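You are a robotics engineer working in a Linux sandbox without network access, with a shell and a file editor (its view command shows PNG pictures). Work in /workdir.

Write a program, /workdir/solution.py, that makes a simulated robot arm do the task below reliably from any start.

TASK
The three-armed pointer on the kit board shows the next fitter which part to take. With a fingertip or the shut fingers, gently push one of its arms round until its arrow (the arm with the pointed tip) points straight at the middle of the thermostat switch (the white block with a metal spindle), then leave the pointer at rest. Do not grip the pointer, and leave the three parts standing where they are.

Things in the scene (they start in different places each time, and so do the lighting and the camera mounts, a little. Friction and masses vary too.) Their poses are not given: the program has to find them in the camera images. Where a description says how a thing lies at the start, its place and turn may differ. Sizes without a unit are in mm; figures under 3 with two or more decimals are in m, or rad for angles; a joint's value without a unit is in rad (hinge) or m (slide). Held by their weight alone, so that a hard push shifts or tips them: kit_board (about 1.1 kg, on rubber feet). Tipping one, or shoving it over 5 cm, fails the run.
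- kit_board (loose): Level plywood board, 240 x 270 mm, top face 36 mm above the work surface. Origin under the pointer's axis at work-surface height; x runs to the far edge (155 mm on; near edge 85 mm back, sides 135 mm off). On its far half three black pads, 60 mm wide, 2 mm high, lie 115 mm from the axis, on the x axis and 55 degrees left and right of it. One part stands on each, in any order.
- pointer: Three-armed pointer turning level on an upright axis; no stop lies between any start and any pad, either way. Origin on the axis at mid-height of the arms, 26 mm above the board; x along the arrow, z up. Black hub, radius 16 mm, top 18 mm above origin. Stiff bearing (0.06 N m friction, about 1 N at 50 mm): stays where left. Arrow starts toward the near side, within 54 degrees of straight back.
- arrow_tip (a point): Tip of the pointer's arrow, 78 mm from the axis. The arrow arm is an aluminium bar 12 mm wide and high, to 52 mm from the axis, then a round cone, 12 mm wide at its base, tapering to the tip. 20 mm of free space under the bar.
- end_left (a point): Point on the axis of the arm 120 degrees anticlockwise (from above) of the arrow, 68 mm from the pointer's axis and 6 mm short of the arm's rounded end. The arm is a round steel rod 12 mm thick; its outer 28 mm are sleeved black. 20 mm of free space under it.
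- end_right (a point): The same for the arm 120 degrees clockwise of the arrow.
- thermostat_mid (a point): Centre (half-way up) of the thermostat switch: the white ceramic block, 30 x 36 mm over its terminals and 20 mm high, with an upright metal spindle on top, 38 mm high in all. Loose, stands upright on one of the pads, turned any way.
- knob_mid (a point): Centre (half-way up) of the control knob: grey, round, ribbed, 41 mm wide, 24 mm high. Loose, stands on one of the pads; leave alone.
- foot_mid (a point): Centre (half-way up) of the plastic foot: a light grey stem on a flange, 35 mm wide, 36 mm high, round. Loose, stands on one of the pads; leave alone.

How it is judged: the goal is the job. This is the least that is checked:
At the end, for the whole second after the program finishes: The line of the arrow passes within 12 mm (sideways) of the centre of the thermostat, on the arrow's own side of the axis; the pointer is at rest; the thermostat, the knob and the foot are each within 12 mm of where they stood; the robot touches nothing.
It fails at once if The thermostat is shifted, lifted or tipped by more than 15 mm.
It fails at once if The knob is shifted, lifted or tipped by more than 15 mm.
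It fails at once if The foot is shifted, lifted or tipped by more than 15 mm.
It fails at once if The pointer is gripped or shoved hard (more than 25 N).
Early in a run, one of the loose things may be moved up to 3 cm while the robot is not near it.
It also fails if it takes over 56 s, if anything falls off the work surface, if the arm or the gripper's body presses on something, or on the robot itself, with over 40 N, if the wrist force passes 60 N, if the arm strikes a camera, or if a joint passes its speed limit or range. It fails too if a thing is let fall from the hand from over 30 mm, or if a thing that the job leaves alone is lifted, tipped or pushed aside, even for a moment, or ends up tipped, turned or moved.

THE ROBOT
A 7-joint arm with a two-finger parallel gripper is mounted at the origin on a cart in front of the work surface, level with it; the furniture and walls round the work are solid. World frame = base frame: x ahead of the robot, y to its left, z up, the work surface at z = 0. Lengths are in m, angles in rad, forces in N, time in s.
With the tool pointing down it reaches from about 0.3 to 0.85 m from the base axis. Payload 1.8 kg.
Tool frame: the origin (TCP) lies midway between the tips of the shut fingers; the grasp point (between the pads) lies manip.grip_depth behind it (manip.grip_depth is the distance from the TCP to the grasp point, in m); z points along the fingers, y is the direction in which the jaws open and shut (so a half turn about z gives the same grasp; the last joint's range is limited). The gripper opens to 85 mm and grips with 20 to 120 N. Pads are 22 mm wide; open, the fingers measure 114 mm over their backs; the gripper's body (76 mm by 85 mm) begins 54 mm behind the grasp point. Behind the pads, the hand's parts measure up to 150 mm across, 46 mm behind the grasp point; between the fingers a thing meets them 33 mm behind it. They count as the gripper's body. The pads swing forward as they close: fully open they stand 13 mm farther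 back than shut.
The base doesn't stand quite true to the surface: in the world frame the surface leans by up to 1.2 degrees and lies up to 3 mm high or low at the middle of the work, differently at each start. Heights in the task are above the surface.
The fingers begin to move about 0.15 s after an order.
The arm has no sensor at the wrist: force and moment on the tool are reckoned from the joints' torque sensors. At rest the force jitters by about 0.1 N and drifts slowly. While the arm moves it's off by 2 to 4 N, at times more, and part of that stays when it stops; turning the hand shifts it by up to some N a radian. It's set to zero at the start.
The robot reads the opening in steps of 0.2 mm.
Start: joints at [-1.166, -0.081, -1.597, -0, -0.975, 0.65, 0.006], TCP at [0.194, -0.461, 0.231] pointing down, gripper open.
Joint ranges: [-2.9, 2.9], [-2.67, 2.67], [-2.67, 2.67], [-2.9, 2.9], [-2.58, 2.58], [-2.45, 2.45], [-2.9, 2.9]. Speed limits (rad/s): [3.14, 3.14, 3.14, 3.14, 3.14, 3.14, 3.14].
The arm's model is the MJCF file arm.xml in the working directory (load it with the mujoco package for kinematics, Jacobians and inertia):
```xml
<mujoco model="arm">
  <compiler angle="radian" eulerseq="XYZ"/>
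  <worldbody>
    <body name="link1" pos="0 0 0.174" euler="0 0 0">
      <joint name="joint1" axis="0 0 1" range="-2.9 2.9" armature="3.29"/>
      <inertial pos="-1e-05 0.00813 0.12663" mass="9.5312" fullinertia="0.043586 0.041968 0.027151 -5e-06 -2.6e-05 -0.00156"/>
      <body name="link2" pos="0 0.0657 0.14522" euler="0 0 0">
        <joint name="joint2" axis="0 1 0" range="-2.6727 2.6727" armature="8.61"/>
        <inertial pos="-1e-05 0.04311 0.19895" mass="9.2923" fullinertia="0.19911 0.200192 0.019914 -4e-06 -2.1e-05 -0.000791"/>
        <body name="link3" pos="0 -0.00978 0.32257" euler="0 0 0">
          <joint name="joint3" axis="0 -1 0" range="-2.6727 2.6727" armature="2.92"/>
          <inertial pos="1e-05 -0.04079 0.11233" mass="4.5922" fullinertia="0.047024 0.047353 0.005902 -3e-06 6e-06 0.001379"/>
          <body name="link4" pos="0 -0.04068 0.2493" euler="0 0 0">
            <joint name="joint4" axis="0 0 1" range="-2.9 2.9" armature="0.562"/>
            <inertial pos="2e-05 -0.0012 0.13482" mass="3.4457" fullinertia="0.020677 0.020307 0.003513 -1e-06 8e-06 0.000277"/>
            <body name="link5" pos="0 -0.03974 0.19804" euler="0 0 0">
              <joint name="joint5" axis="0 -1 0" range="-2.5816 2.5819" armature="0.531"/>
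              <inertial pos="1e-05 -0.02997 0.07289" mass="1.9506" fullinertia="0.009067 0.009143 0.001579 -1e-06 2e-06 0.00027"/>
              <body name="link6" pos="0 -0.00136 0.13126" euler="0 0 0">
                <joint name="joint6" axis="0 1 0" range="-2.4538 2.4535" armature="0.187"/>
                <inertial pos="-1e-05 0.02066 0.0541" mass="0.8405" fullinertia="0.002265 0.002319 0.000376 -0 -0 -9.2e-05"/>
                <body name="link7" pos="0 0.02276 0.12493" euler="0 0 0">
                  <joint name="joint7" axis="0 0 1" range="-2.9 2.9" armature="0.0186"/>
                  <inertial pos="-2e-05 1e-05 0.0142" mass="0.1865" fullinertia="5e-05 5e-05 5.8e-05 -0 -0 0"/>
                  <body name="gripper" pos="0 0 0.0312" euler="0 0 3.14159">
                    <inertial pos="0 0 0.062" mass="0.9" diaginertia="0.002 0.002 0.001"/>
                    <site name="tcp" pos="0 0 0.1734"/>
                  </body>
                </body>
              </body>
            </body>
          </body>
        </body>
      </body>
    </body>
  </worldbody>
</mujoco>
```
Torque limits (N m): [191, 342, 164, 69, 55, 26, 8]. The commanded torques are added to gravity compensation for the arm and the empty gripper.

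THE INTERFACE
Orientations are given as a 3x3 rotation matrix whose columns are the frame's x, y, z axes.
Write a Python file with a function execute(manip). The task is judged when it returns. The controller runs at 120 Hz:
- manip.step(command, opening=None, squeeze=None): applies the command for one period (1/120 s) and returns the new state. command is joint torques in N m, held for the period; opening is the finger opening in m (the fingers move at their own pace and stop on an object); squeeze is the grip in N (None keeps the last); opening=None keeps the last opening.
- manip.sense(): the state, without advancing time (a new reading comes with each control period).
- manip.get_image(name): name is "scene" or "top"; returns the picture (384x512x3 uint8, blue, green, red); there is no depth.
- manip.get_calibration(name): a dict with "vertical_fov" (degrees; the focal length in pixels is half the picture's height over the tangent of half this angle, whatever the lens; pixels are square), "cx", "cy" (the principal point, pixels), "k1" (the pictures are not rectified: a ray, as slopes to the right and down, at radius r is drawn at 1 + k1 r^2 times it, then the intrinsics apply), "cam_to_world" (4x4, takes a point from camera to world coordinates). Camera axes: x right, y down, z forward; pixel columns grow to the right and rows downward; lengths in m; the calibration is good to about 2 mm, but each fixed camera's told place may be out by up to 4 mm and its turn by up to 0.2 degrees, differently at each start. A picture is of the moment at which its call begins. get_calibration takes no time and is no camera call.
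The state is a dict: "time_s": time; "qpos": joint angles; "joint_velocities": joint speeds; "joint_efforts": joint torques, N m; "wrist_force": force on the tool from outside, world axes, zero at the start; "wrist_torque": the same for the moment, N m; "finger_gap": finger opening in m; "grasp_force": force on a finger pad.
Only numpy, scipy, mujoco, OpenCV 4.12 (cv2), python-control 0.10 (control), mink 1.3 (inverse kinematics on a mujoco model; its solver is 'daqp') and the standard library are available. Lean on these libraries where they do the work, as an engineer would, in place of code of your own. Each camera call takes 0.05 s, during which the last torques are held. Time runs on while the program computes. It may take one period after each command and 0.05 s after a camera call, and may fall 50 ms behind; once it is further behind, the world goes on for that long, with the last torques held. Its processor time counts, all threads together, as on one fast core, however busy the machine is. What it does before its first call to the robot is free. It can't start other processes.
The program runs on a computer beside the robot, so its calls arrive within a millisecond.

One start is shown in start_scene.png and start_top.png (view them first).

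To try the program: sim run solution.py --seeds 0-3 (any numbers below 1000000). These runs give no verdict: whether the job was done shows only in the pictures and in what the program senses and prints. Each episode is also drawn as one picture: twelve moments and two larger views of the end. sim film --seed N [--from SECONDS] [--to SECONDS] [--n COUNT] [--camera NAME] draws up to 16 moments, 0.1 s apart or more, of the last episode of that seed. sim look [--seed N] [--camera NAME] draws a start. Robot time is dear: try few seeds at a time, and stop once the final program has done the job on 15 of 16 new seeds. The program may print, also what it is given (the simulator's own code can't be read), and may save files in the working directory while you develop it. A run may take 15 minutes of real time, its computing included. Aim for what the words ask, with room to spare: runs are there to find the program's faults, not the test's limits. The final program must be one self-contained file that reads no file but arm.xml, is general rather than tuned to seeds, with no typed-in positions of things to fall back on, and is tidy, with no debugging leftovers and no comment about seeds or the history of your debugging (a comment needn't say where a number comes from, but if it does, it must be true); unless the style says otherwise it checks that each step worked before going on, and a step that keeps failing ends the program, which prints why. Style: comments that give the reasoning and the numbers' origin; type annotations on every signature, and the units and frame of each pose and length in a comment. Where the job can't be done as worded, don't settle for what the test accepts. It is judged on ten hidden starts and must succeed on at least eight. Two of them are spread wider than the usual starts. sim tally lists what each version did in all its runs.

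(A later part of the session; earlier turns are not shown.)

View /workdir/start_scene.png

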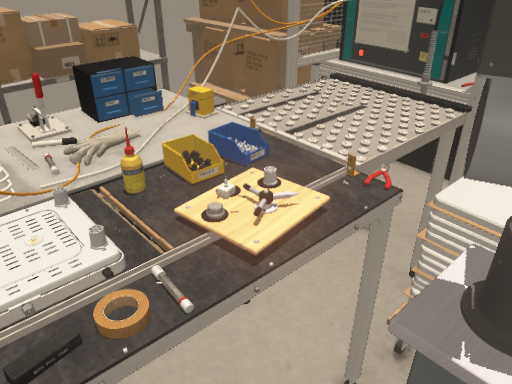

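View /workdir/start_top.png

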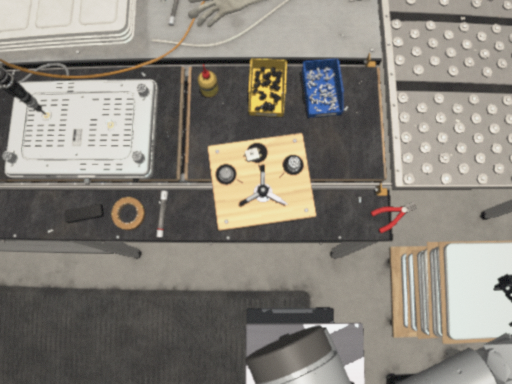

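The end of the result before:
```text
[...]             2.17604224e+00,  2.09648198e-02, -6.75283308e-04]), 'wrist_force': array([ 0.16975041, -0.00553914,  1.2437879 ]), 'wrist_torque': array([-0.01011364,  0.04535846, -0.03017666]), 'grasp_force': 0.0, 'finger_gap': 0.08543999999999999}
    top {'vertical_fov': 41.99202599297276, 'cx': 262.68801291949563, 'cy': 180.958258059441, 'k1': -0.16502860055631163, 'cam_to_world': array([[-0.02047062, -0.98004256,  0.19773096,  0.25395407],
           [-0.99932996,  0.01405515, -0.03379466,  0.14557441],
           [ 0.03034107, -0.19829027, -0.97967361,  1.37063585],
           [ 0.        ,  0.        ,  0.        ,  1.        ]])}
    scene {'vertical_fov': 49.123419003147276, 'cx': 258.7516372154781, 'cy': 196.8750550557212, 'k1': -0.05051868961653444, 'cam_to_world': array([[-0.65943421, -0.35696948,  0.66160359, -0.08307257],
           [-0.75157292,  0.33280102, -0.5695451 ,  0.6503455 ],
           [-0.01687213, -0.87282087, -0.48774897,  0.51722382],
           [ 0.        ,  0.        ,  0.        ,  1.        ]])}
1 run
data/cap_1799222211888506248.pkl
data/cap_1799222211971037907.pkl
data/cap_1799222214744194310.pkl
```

```bash
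cd /workdir; i=0; for f in data/cap_17*.pkl; do s=(5 6 20); mv $f data/cap_${s[$i]}.pkl; i=$((i+1)); done
cat > /tmp/v.py <<'E'
import pickle,cv2,numpy as np
rows=[]
def proj(c,P):
    T=np.linalg.inv(c['cam_to_world']);p=P@T[:3,:3].T+T[:3,3];s=p[...,:2]/p[...,2:]
    f=192/np.tan(np.radians(c['vertical_fov'])/2)
    return (s*(1+c['k1']*(s**2).sum(-1,keepdims=True))*f+[c['cx'],c['cy']]).astype('f4')
for s,(x0,y0) in ((5,(.54,.2)),(6,(.56,-.04)),(20,(.55,0))):
    d=pickle.load(open(f'data/cap_{s}.pkl','rb'));r=[]
    u=np.linspace(.2,-.2,640);X,Y=np.meshgrid(u+x0,u+y0,indexing='ij');P=np.dstack([X,Y,X*0+.036])
    for c in('top','scene'):
        im=np.mean(d[c][1],0).astype('f4');print(np.std(d[c][1],0).mean())
        r.append(cv2.remap(im,proj(d[c][0],P),None,cv2.INTER_CUBIC))
    t=r[0];r.append(np.dstack([(t[...,0]/t[...,1:].mean(-1)-.5)*500]*3))
    rows.append(np.hstack(r))
cv2.imwrite('/tmp/a.png',np.vstack(rows).clip(0,255))
E
python /tmp/v.py
```

View /tmp/a.png

```text
1.0296871110464714
0.24029224907686159
1.0881804563644737
0.22557998971940535
1.081348834652784
0.22939217086650623
[ WARN:0@0.279] global loadsave.cpp:1063 imwrite_ Unsupported depth image for selected encoder is fallbacked to CV_8U.
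```

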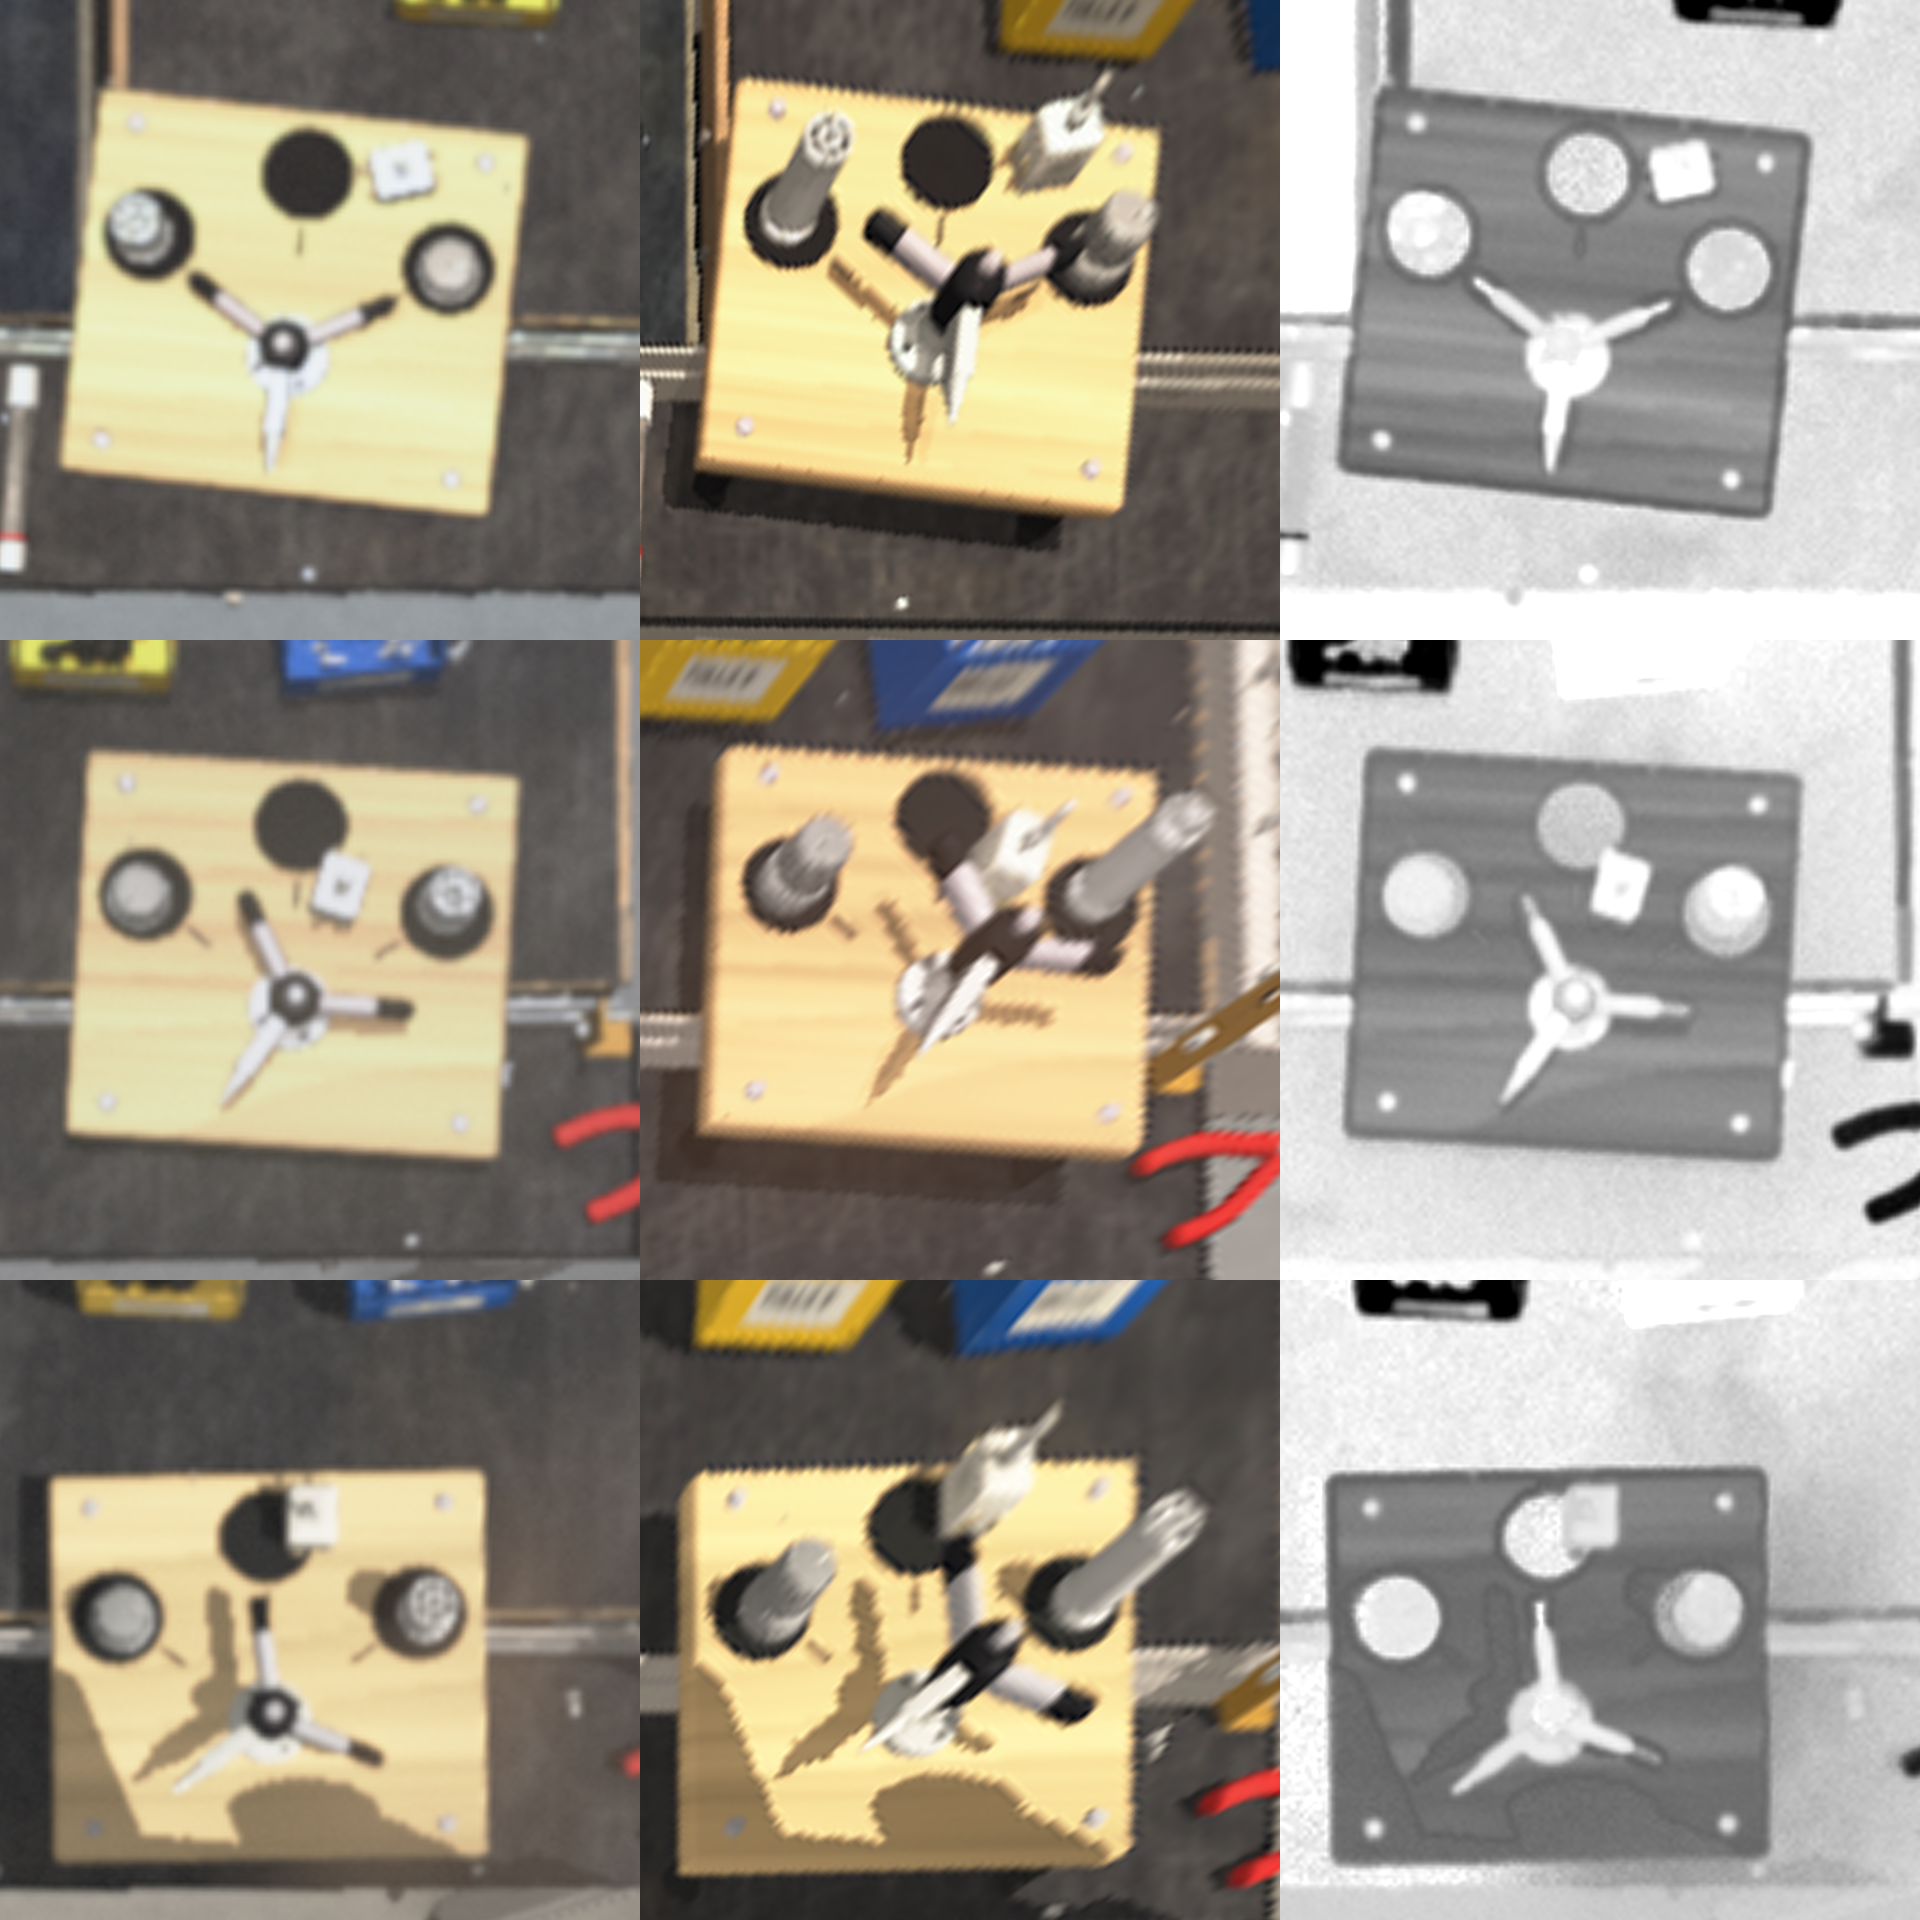

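```bash
cd /workdir; ls -t pics | head -5; sim film --seed 6 --n 1 --camera foo; sim look --seed 6 --camera foo; cat > /tmp/v.py <<'E'
import cv2,numpy as np,pickle
im=[]
for s,(u,v) in {1:(289,205),4:(270,168),5:(227,200),7:(185,224),8:(274,209),13:(255,215),12:(274,186),24:(282,178),6:(289,173),22:(238,190),2:(236,186),18:(198,220)}.items():
    a=cv2.imread(f'data/look_scene_{s}.png');im.append(cv2.resize(a[v-20:v+16,u-18:u+18],None,fx=11,fy=11,interpolation=cv2.INTER_CUBIC))
cv2.imwrite('/tmp/a.png',np.vstack([np.hstack(im[i:i+4]) for i in(0,4,8)]))
E
python /tmp/v.py
```

View /tmp/a.png

```text
look_50.png
look_49.png
look_48.png
look_47.png
look_46.png
refused: cameras: scene, top
refused: cameras: scene, top
```

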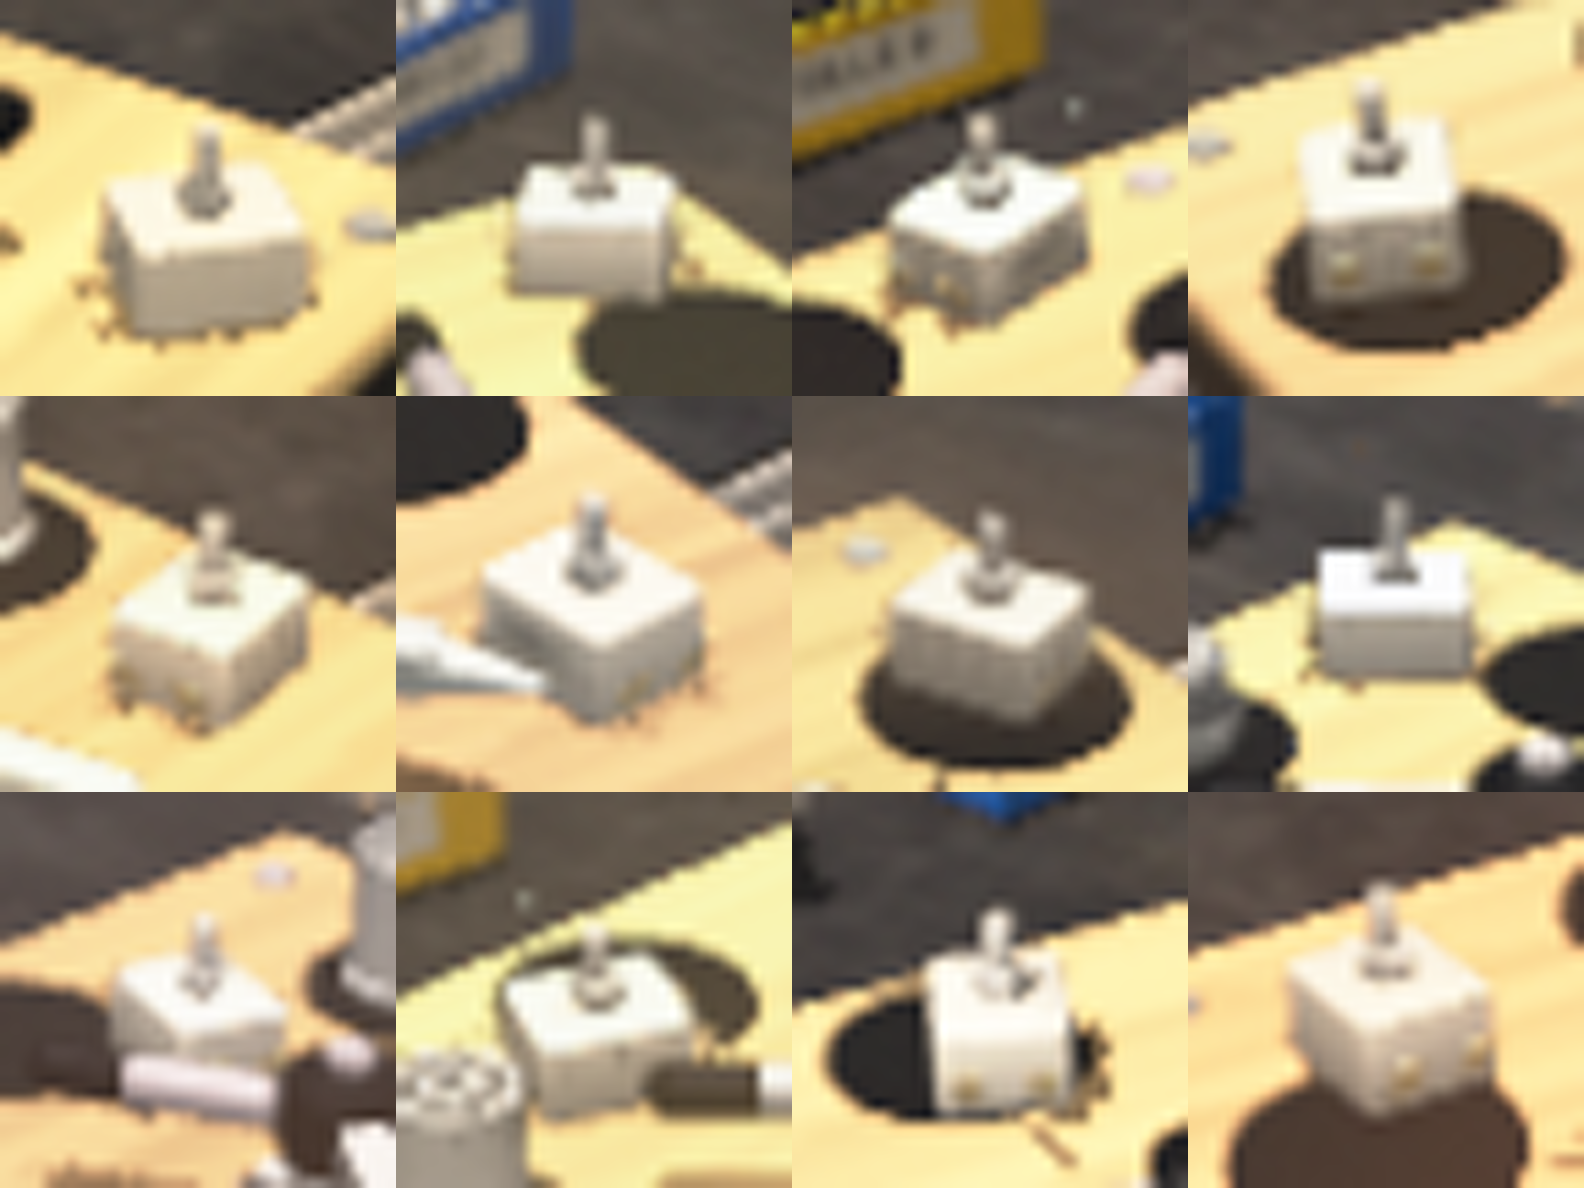

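```bash
cd /workdir; time (for s in $(seq 25 160); do f=$(sim look --seed $s --camera top | awk '{print $2}'); mv $f data/look_top_$s.png; done); ls data | wc -l; sim tally
```

```bash
cd /workdir; cat > vis.py <<'E'
from __future__ import annotations
from dataclasses import dataclass
from typing import Any, Callable
import cv2, numpy as np
from numpy.typing import NDArray
Array = NDArray[np.floating]
cv2.setNumThreads(1)

class TaskError(RuntimeError):
    """A step of the job could not be done or confirmed."""

BOARD_TOP = 0.036
BOARD_FAR, BOARD_NEAR, BOARD_SIDE = 0.155, 0.085, 0.135
PAD_RADIUS = 0.030
PAD_CENTRES = [0.115 * np.array([np.cos(a), np.sin(a)]) for a in np.radians([-55, 0, 55])]
ARM_HEIGHT = BOARD_TOP + 0.026
ARM_HALF_WIDTH = 0.006
ARROW_BAR, ARROW_TIP = 0.052, 0.078
ROD_SLEEVE, ROD_END = 0.046, 0.074
FLANGE_RADIUS = 0.028
THIRD = 2 * np.pi / 3
BLOCK_HALF = (0.018, 0.015)
BLOCK_TOP = BOARD_TOP + 0.020

def unit(angle: float) -> Array:
    return np.array([np.cos(angle), np.sin(angle)])
def wrap(angle: float) -> float:
    return (angle + np.pi) % (2 * np.pi) - np.pi

@dataclass(frozen=True)
class Pose2:
    xy: Array
    yaw: float
    def local(self, points: Array) -> Array:
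        c, s = unit(self.yaw)
        return (points - self.xy) @ np.array([[c, -s], [s, c]])

def board_outline(p):
    x, y = p[..., 0], p[..., 1]
    return np.maximum(np.maximum(x - BOARD_FAR, -x - BOARD_NEAR), np.abs(y) - BOARD_SIDE)
def bare_wood(p):
    covers = [np.linalg.norm(p - c, axis=-1) - PAD_RADIUS for c in PAD_CENTRES]
    covers.append(np.linalg.norm(p, axis=-1) - FLANGE_RADIUS)
    return np.maximum(board_outline(p), -np.min(covers, axis=0))
def pointer_outline(p):
    half = np.interp(p[..., 0], [ARROW_BAR, ARROW_TIP], [ARM_HALF_WIDTH, 0.0])
    arms = [np.maximum(np.abs(p[..., 1]) - half, np.maximum(-p[..., 0], p[..., 0] - ARROW_TIP))]
    for side in (THIRD, -THIRD):
        along = np.clip(p @ unit(side), 0.0, ROD_END - ARM_HALF_WIDTH)
        arms.append(np.linalg.norm(p - along[..., None] * unit(side), axis=-1) - ARM_HALF_WIDTH)
    return np.min(arms, axis=0)
def block_outline(p):
    return np.max(np.abs(p) - BLOCK_HALF, axis=-1)

@dataclass(frozen=True)
class Grid:
    centre: Array
    half: int
    pitch: float
    def points(self):
        ticks = np.arange(-self.half, self.half + 1) * self.pitch
        return self.centre + np.dstack(np.meshgrid(ticks, ticks))

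def plan_view(picture, calibration, grid, height):
    focal = picture.shape[0] / 2 / np.tan(np.radians(calibration["vertical_fov"]) / 2)
    intrinsics = np.array([[focal, 0, calibration["cx"]], [0, focal, calibration["cy"]], [0, 0, 1]])
    x0, y0 = grid.centre - grid.half * grid.pitch
    cell_to_world = np.array([[grid.pitch, 0, x0], [0, grid.pitch, y0], [0, 0, height], [0, 0, 1]])
    cell_to_ray = (np.linalg.inv(calibration["cam_to_world"]) @ cell_to_world)[:3]
    size = 2 * grid.half + 1
    maps = cv2.initUndistortRectifyMap(intrinsics, np.array([calibration["k1"], 0, 0, 0]), np.linalg.inv(cell_to_ray), np.eye(3), (size, size), cv2.CV_32FC1)
    return cv2.remap(picture, *maps, cv2.INTER_CUBIC)

BLUR=0.002
from scipy.special import expit
from scipy.optimize import least_squares
def silhouette(distance):
    return expit(-distance / (0.6*BLUR)).astype(np.float32)

def search(feature, grid, outline, reach, yaws):
    """best scores per cell"""
    stencil = Grid(np.zeros(2), round(reach / grid.pitch), grid.pitch)
    upright = silhouette(outline(stencil.points()))
    best, pose = -1.0, None
    for yaw in yaws:
        turn = cv2.getRotationMatrix2D((stencil.half, stencil.half), -np.degrees(yaw), 1.0)
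        template = cv2.warpAffine(upright, turn, upright.shape)
        _, score, _, cell = cv2.minMaxLoc(cv2.matchTemplate(feature, template, cv2.TM_CCOEFF_NORMED))
        if score > best:
            best, pose = score, Pose2(grid.centre + (np.array(cell) + stencil.half - grid.half) * grid.pitch, yaw)
    return pose, best

def refine(values, points, outline, guess):
    values = values - values.mean(); values /= np.linalg.norm(values)+1e-9
    def misfit(v):
        model = expit(-outline(Pose2(v[:2], v[2]).local(points))/(0.6*BLUR))
        model -= model.mean()
        return model / (np.linalg.norm(model)+1e-9) - values
    fit = least_squares(misfit, [*guess.xy, guess.yaw], x_scale=[0.001, 0.001, 0.02], ftol=1e-4, max_nfev=15)
    return Pose2(fit.x[:2], wrap(fit.x[2])), 1.0 - fit.cost

def channels(view):
    return view[..., 0], view[..., 1:].mean(axis=-1)

def find_board(picture, calibration):
    grid = Grid(np.array([0.575, 0.0]), 75, 0.007)
    blue, yellow = channels(plan_view(picture, calibration, grid, BOARD_TOP))
    woodness = np.clip((yellow - blue) / (yellow + 40), 0, 0.2)
    guess, s0 = search(woodness, grid, bare_wood, 0.21, np.radians(np.arange(-90, 91, 6)))
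    grid = Grid(guess.xy, 75, 0.003)
    blue, yellow = channels(plan_view(picture, calibration, grid, BOARD_TOP))
    woodness = np.clip((yellow - blue), 0, None)
    points = grid.points()
    d = bare_wood(guess.local(points))
    woodness = np.minimum(woodness, np.percentile(woodness[d<-0.01], 30))
    near = np.abs(d) < 0.012
    board, s = refine(woodness[near], points[near], bare_wood, guess)
    wood = bare_wood(board.local(points)) < -0.006
    return board, (s0, s), float(np.median(blue[wood] / yellow[wood])), float(np.percentile(yellow[wood], 75))

def find_pointer(picture, calibration, board, tint, level, avoid=None):
    grid = Grid(board.xy, 60, 0.0015)
    blue, yellow = channels(plan_view(picture, calibration, grid, ARM_HEIGHT))
    metal = np.clip((blue / (yellow+1) - tint) / 0.25, 0, 1)
    dark = np.clip((0.7 - yellow / level) / 0.3, 0, 1)
    feature = np.maximum(metal, dark)
    points = grid.points()
    radius = np.linalg.norm(points - board.xy, axis=-1)
    ring = (radius > FLANGE_RADIUS + 0.005) & (radius < ARROW_TIP)
    # polar
    polar = cv2.warpPolar(np.dstack([metal, dark]), (grid.half, 360), (grid.half, grid.half), grid.half, cv2.INTER_LINEAR+cv2.WARP_FILL_OUTLIERS)
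    def band(ch, a, b): return polar[:, round(a/grid.pitch):round(b/grid.pitch), ch].mean(axis=1)
    rod = band(0, 0.033, 0.044) + band(1, 0.050, 0.068)
    arrow = band(0, 0.033, 0.066) - band(1, 0.050, 0.068)
    from scipy.ndimage import gaussian_filter1d
    score = gaussian_filter1d(arrow + np.roll(rod, 120) + np.roll(rod, -120), 3, mode='wrap')
    guess = Pose2(board.xy, np.radians(np.argmax(score)))
    near = ring & (pointer_outline(guess.local(points)) < 0.010)
    if avoid is not None:
        near &= block_outline(avoid.local(points)) > 0.005
    pointer, s = refine(feature[near], points[near], pointer_outline, guess)
    return pointer, (score.max(), s), feature

def find_thermostat(picture, calibration, board, pointer, tint, level):
    grid = Grid(board.xy + 0.035*unit(board.yaw), 100, 0.002)
    blue, yellow = channels(plan_view(picture, calibration, grid, BLOCK_TOP))
    points = grid.points()
    white = np.clip(blue - tint * yellow, 0, None)
    free = (board_outline(board.local(points)) < 0.012) & (pointer_outline(pointer.local(points)) > 0.004) & (np.linalg.norm(points - board.xy, axis=-1) > FLANGE_RADIUS+0.012)
    white = white*free
    return white, grid, free, blue, yellow
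E
cat > t1.py <<'E'
from vis import *
import pickle,time,sys
cal=pickle.load(open('data/cap_6.pkl','rb'))['top'][0]
cal['cam_to_world']=np.array([[0,-.98,.199,.255],[-1,0,0,.11],[0,-.199,-.98,1.378],[0,0,0,1]])
ims=[];R=[]
for s in range(1,161):
    p=cv2.imread(f'data/look_top_{s}.png').astype('f4');t=time.time()
    b,sb,tint,lev=find_board(p,cal);t1=time.time()
    pt,sp,f=find_pointer(p,cal,b,tint,lev);t2=time.time()
    w,g,free,bl,ye=find_thermostat(p,cal,b,pt,tint,lev)
    R.append([s,*b.xy,np.degrees(b.yaw),*sb,tint,lev,*sp,*(pt.xy-b.xy)*1e3,np.degrees(wrap(pt.yaw-b.yaw-np.pi)),t1-t,t2-t1])
    w=(w*3).clip(0,255).astype('u1')[20:-20,20:-20];cv2.putText(w,str(s),(0,10),0,.4,255);ims.append(w)
R=np.array(R);np.set_printoptions(precision=3,suppress=True,linewidth=200)
print(np.percentile(R,[0,2,50,98,100],axis=0))
cv2.imwrite('/tmp/a.png',np.vstack([np.hstack(ims[i:i+12]) for i in range(0,120,12)]))
E
python t1.py
```

View /tmp/a.png

```text
187
version 1, cap.py: 3 runs, on seeds 5-6,20; peak wrist force 2 N, highest fall 0 mm, largest shift of a thing to be left alone 0 mm
The program as it stands hasn't run.

real	3m17.600s
user	0m2.963s
sys	0m0.745s
```

```text
[[  1.      0.462  -0.042 -20.739   0.794   0.769   0.682 212.157   3.051   0.832  -3.434  -1.698 -54.256   0.022   0.004]
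 [  4.18    0.468  -0.029 -16.286   0.814   0.783   0.694 217.894   3.219   0.891  -2.813  -1.284 -52.418   0.023   0.005]
 [ 80.5     0.504   0.101  -0.477   0.877   0.897   0.746 231.756   3.92    0.942  -0.038  -0.183  -1.057   0.026   0.005]
 [156.82    0.546   0.219  15.242   0.924   0.947   0.83  238.526   4.44    0.971   1.152   1.112  50.858   0.032   0.007]
 [160.      0.556   0.242  19.326   0.941   0.958   0.844 240.712   4.529   0.976   1.93    1.483  52.018   0.038   0.012]]
```

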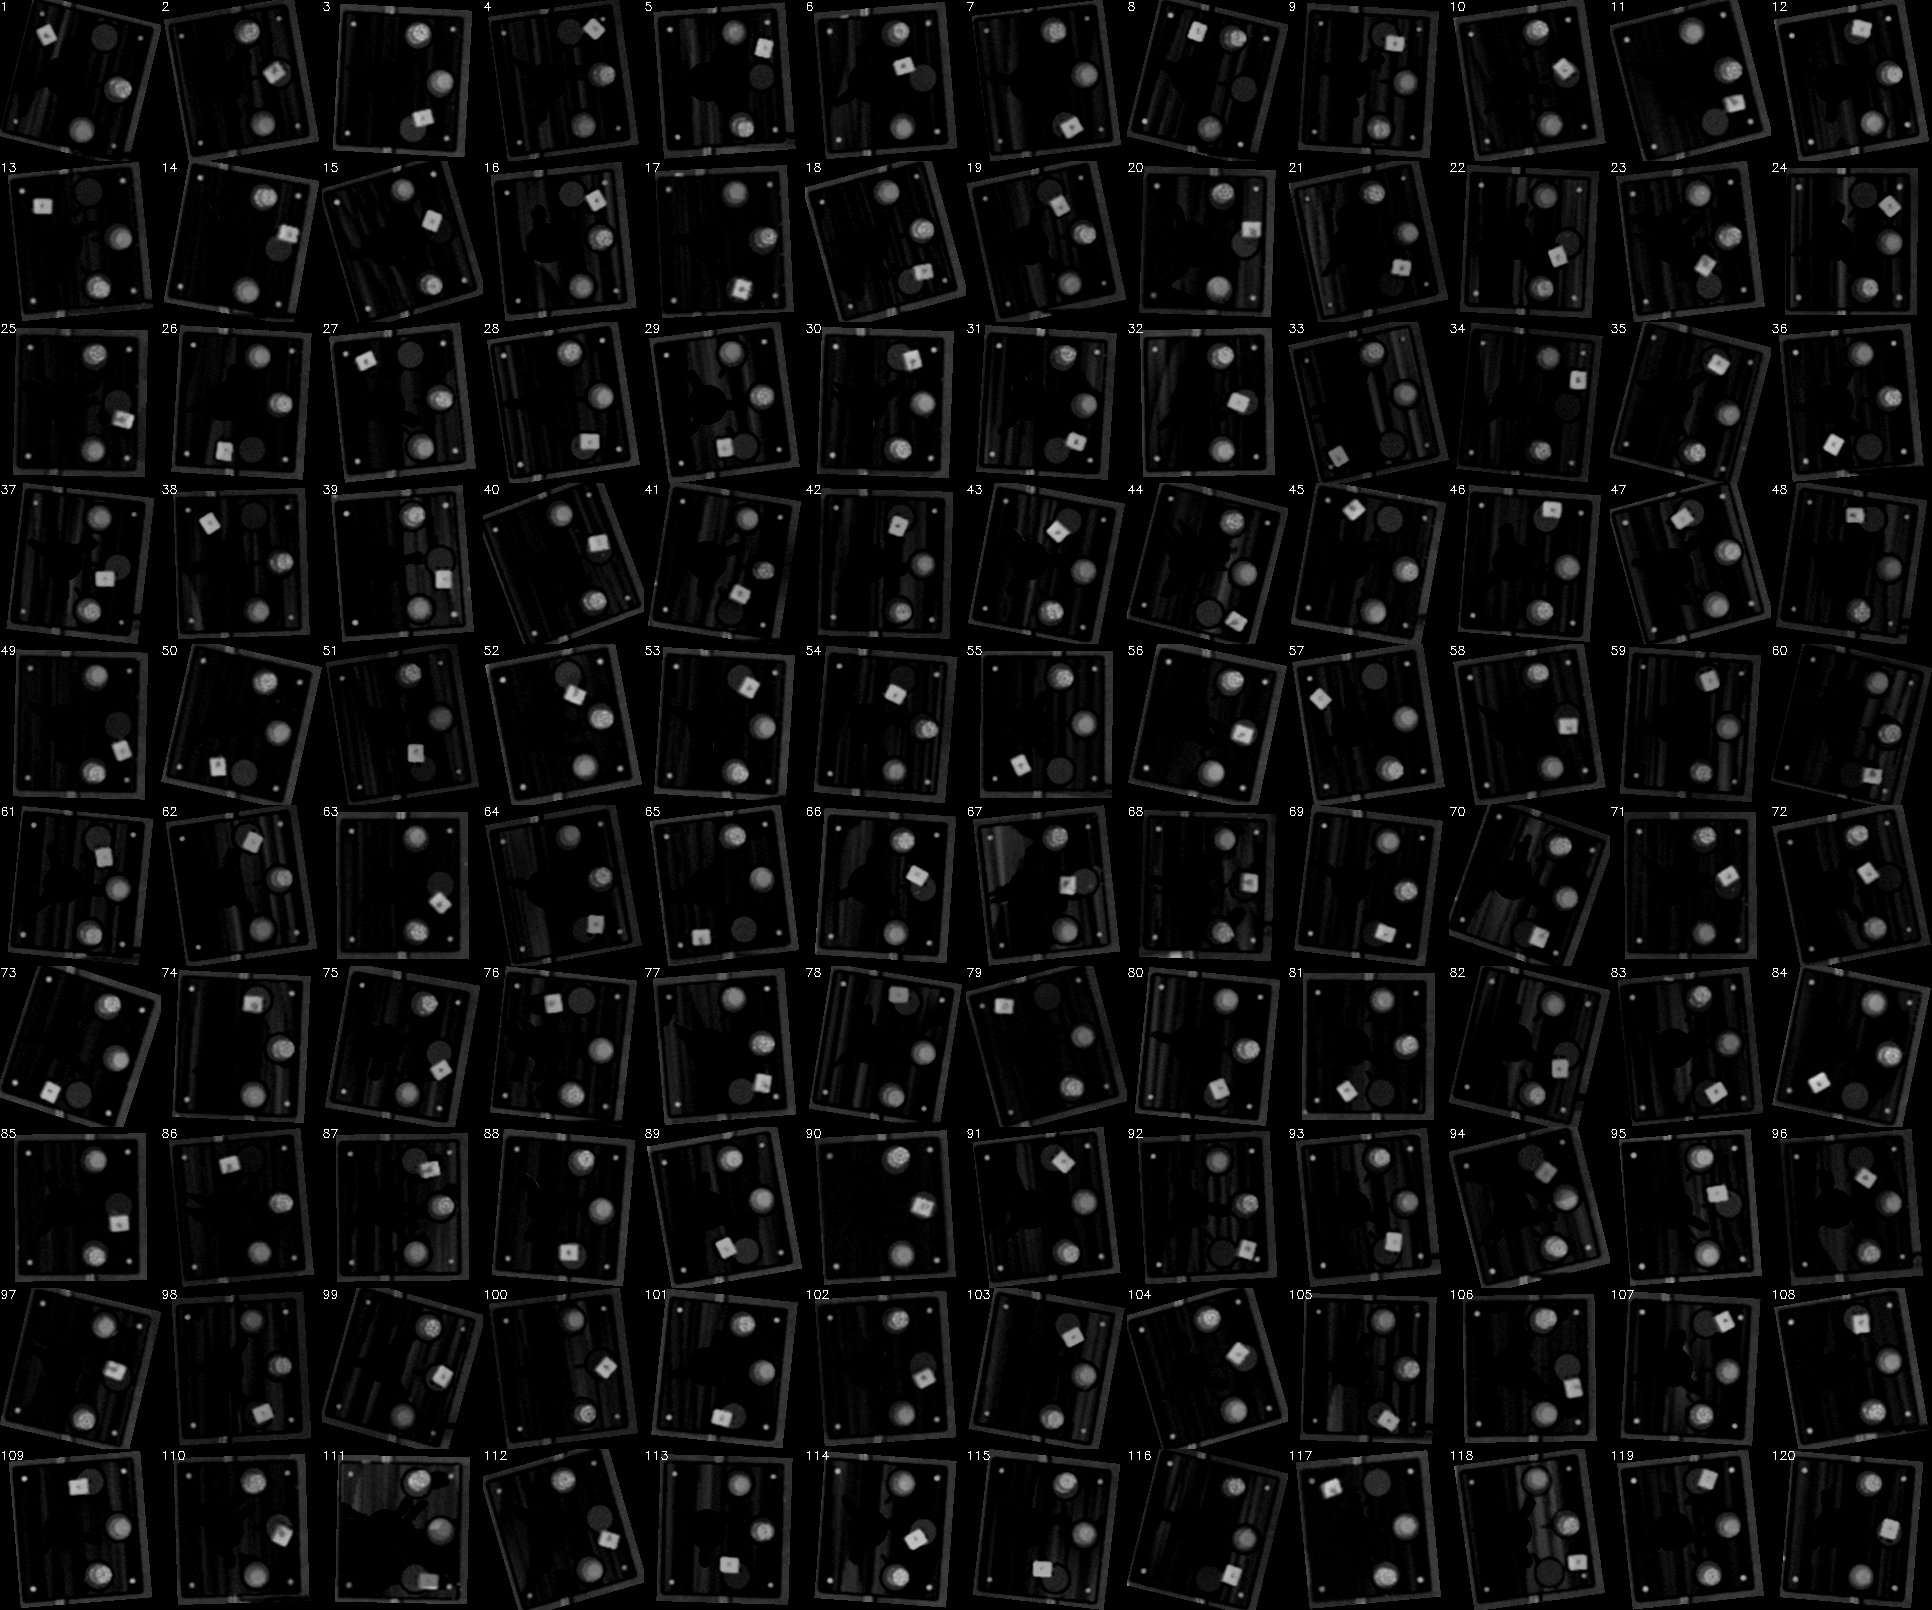

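```bash
cd /workdir; cat >> vis.py <<'E'

def fit_parts(picture, calibration, board, pointer, tint, level):
    white, grid, free, blue, yellow = find_thermostat(picture, calibration, board, pointer, tint, level)
    points = grid.points()
    heat = cv2.GaussianBlur(white.astype('f4'), (0,0), 0.008/grid.pitch)
    out=[]
    for _ in range(3):
        xy = points[np.unravel_index(np.argmax(heat), heat.shape)]
        dist = np.linalg.norm(points-xy,axis=-1)
        heat[dist<0.032]=0
        near = free&(dist<0.027)
        v=white[near]; P=points[near]
        v=np.minimum(v,np.percentile(white[dist<0.013],20))
        yaw=max(np.radians(np.arange(0,180,15)),key=lambda a:np.corrcoef(v,silhouette(block_outline(Pose2(xy,a).local(P))))[0,1])
        blk,s=refine(v,P,block_outline,Pose2(xy,yaw))
        d,sd=max((refine(v,P,lambda p:np.linalg.norm(p,axis=-1)-r,Pose2(xy,0)) for r in(0.016,0.019)),key=lambda x:x[1])
        core=(np.linalg.norm(points-blk.xy,axis=-1)<0.013)&(np.linalg.norm(points-blk.xy,axis=-1)>0.007)
        out.append((blk,s,sd,np.median(yellow[core])/level))
    return out
E
cat > t1.py <<'E'
from vis import *
import pickle,time,sys
cal=pickle.load(open('data/cap_6.pkl','rb'))['top'][0]
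cal['cam_to_world']=np.array([[0,-.98,.199,.255],[-1,0,0,.11],[0,-.199,-.98,1.378],[0,0,0,1]])
R=[];O=[]
for s in range(1,161):
    p=cv2.imread(f'data/look_top_{s}.png').astype('f4')
    b,sb,tint,lev=find_board(p,cal)
    pt,sp,f=find_pointer(p,cal,b,tint,lev);t2=time.time()
    o=sorted(fit_parts(p,cal,b,pt,tint,lev),key=lambda x:x[2]-x[1])
    T=o[0][0];l=pt.local(T.xy)
    R.append([s,o[0][1],o[0][1]-o[0][2],o[1][1]-o[1][2],o[0][3],max(o[1][3],o[2][3]),np.linalg.norm(l)*1e3,np.degrees(np.arctan2(l[1],l[0])),min(np.linalg.norm(b.local(T.xy)-c) for c in PAD_CENTRES)*1e3,max(min(np.linalg.norm(b.local(k[0].xy)-c) for c in PAD_CENTRES) for k in o[1:])*1e3,time.time()-t2])
R=np.array(R);np.set_printoptions(precision=3,suppress=True,linewidth=200)
print(np.percentile(R,[0,2,50,98,100],axis=0));print(R[np.argsort(R[:,6])][:40]);print(R[np.argsort(R[:,2]-R[:,3])][:6])
E
python t1.py
```

```text
[[   1.       0.926    0.013   -0.061    0.778    0.731   74.122 -179.3      2.702    1.272    0.026]
 [   4.18     0.95     0.024   -0.055    0.888    0.745   78.74  -178.178    6.722    1.607    0.027]
 [  80.5      0.972    0.06    -0.025    1.023    0.846  107.98   -63.067   33.224    4.028    0.03 ]
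 [ 156.82     0.989    0.086    0.006    1.082    0.922  144.577  176.434  106.572    6.59     0.033]
 [ 160.       0.99     0.102    0.009    1.108    0.936  154.582  178.683  121.457    7.331    0.035]]
[[  72.       0.988    0.069    0.       1.016    0.79    74.122  163.977   46.256    2.996    0.03 ]
 [  23.       0.963    0.072   -0.014    0.991    0.734   78.227 -157.707   42.632    4.739    0.032]
 [  54.       0.98     0.053   -0.019    1.035    0.91    78.599   80.987   35.952    6.201    0.029]
 [  67.       0.926    0.028   -0.037    0.993    0.798   78.698 -163.561   36.892    3.278    0.029]
 [   6.       0.969    0.087   -0.043    1.019    0.873   78.932 -167.435   47.845    5.702    0.028]
 [ 136.       0.975    0.065   -0.033    1.025    0.918   79.773  178.683   43.509    1.584    0.031]
 [  43.       0.969    0.056   -0.033    1.029    0.922   80.164   75.143   34.499    2.371    0.031]
 [  51.       0.973    0.059   -0.026    0.995    0.825   80.788 -177.641   35.764    3.99     0.029]
 [  36.       0.987    0.06    -0.01     1.036    0.917   80.906  -81.686   75.495    2.257    0.028]
 [  55.       0.987    0.08    -0.042    1.03     0.807   82.369  -80.004   83.283    3.607    0.029]
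 [ 146.       0.979    0.066   -0.027    1.073    0.802   82.373  -73.583  106.912    4.5      0.028]
 [  89.       0.975    0.062   -0.029    1.035    0.863   82.574  -81.69    43.982    4.784    0.029]
 [  76.       0.968    0.035   -0.04     1.024    0.776   83.412   55.327   60.632    1.272    0.029]
 [ 131.       0.967    0.098   -0.025    1.029    0.809   83.475  166.034   31.62     4.113    0.029]
 [  13.       0.988    0.074   -0.024    1.071    0.876   83.946   34.685  100.522    4.109    0.029]
 [  84.       0.981    0.071   -0.011    1.054    0.846   84.015  -40.276   80.207    3.22     0.031]
 [ 153.       0.99     0.069    0.007    1.012    0.795   84.14   -40.391   73.76     4.24     0.032]
 [  57.       0.987    0.063   -0.04     1.03     0.846   84.435   77.73   121.457    5.669    0.032]
 [ 148.       0.982    0.063   -0.042    1.055    0.832   85.067 -151.587   53.402    3.751    0.026]
 [  38.       0.988    0.068    0.       1.009    0.817   85.57    82.826   92.642    3.973    0.029]
 [ 113.       0.978    0.057   -0.012    1.02     0.909   86.067 -155.844   29.896    5.261    0.029]
 [ 142.       0.982    0.069   -0.024    1.041    0.932   86.819 -177.382   33.512    2.181    0.028]
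 [  52.       0.968    0.079   -0.032    1.082    0.815   87.549  152.156   40.908    5.554    0.03 ]
 [ 115.       0.978    0.078   -0.013    1.021    0.894   87.757 -152.206   33.064    4.058    0.028]
 [   1.       0.981    0.068   -0.03     1.023    0.824   88.327   88.033  120.212    5.155    0.034]
 [ 140.       0.939    0.028   -0.046    1.036    0.761   88.478  146.325   39.635    4.795    0.029]
 [  96.       0.979    0.071   -0.029    1.009    0.766   89.019  178.479   37.649    2.991    0.027]
 [  86.       0.975    0.081   -0.014    1.023    0.788   89.56    75.365   46.845    2.942    0.031]
 [   8.       0.98     0.057   -0.022    1.011    0.898   90.01    75.405   73.769    4.691    0.03 ]
 [  81.       0.985    0.066   -0.001    1.04     0.848   90.573  -53.642   73.058    3.519    0.03 ]
 [ 139.       0.989    0.064   -0.012    1.071    0.864   90.738  -23.988   99.62     3.102    0.029]
 [  37.       0.978    0.072   -0.036    1.019    0.877   91.223  174.36    37.117    2.848    0.03 ]
 [  29.       0.972    0.036   -0.025    1.021    0.823   91.897  -53.039   42.305    6.088    0.03 ]
 [ 158.       0.989    0.065   -0.021    1.066    0.856   91.915   70.173   54.414    4.941    0.028]
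 [ 128.       0.967    0.042   -0.027    0.985    0.791   92.793 -172.634   31.484    1.709    0.028]
 [ 109.       0.975    0.087   -0.058    1.042    0.866   93.195  153.861   28.532    3.833    0.031]
 [ 123.       0.968    0.07    -0.024    1.074    0.794   93.874   66.433   51.325    4.763    0.031]
 [  42.       0.966    0.044   -0.04     1.008    0.875   94.517  174.894   20.344    4.969    0.027]
 [  27.       0.984    0.085   -0.014    1.05     0.846   94.735   98.42    94.47     2.715    0.029]
 [  41.       0.976    0.036   -0.014    1.01     0.83    94.742 -172.083   39.487    2.631    0.028]]
[[ 137.       0.954    0.013   -0.009    1.002    0.894  134.797 -108.223   24.352    4.398    0.029]
 [  59.       0.964    0.022   -0.001    0.999    0.855  111.902  143.825    5.106    5.188    0.029]
 [ 134.       0.956    0.049    0.009    1.056    0.914  118.97   143.548   21.618    5.669    0.031]
 [ 144.       0.973    0.035   -0.005    0.994    0.851  111.193  -85.348    6.254    3.986    0.03 ]
 [ 135.       0.955    0.035   -0.008    1.064    0.835  128.467 -152.889   35.357    3.656    0.03 ]
 [  70.       0.968    0.04    -0.007    1.007    0.801  126.67   -98.155   21.958    1.846    0.031]]
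```

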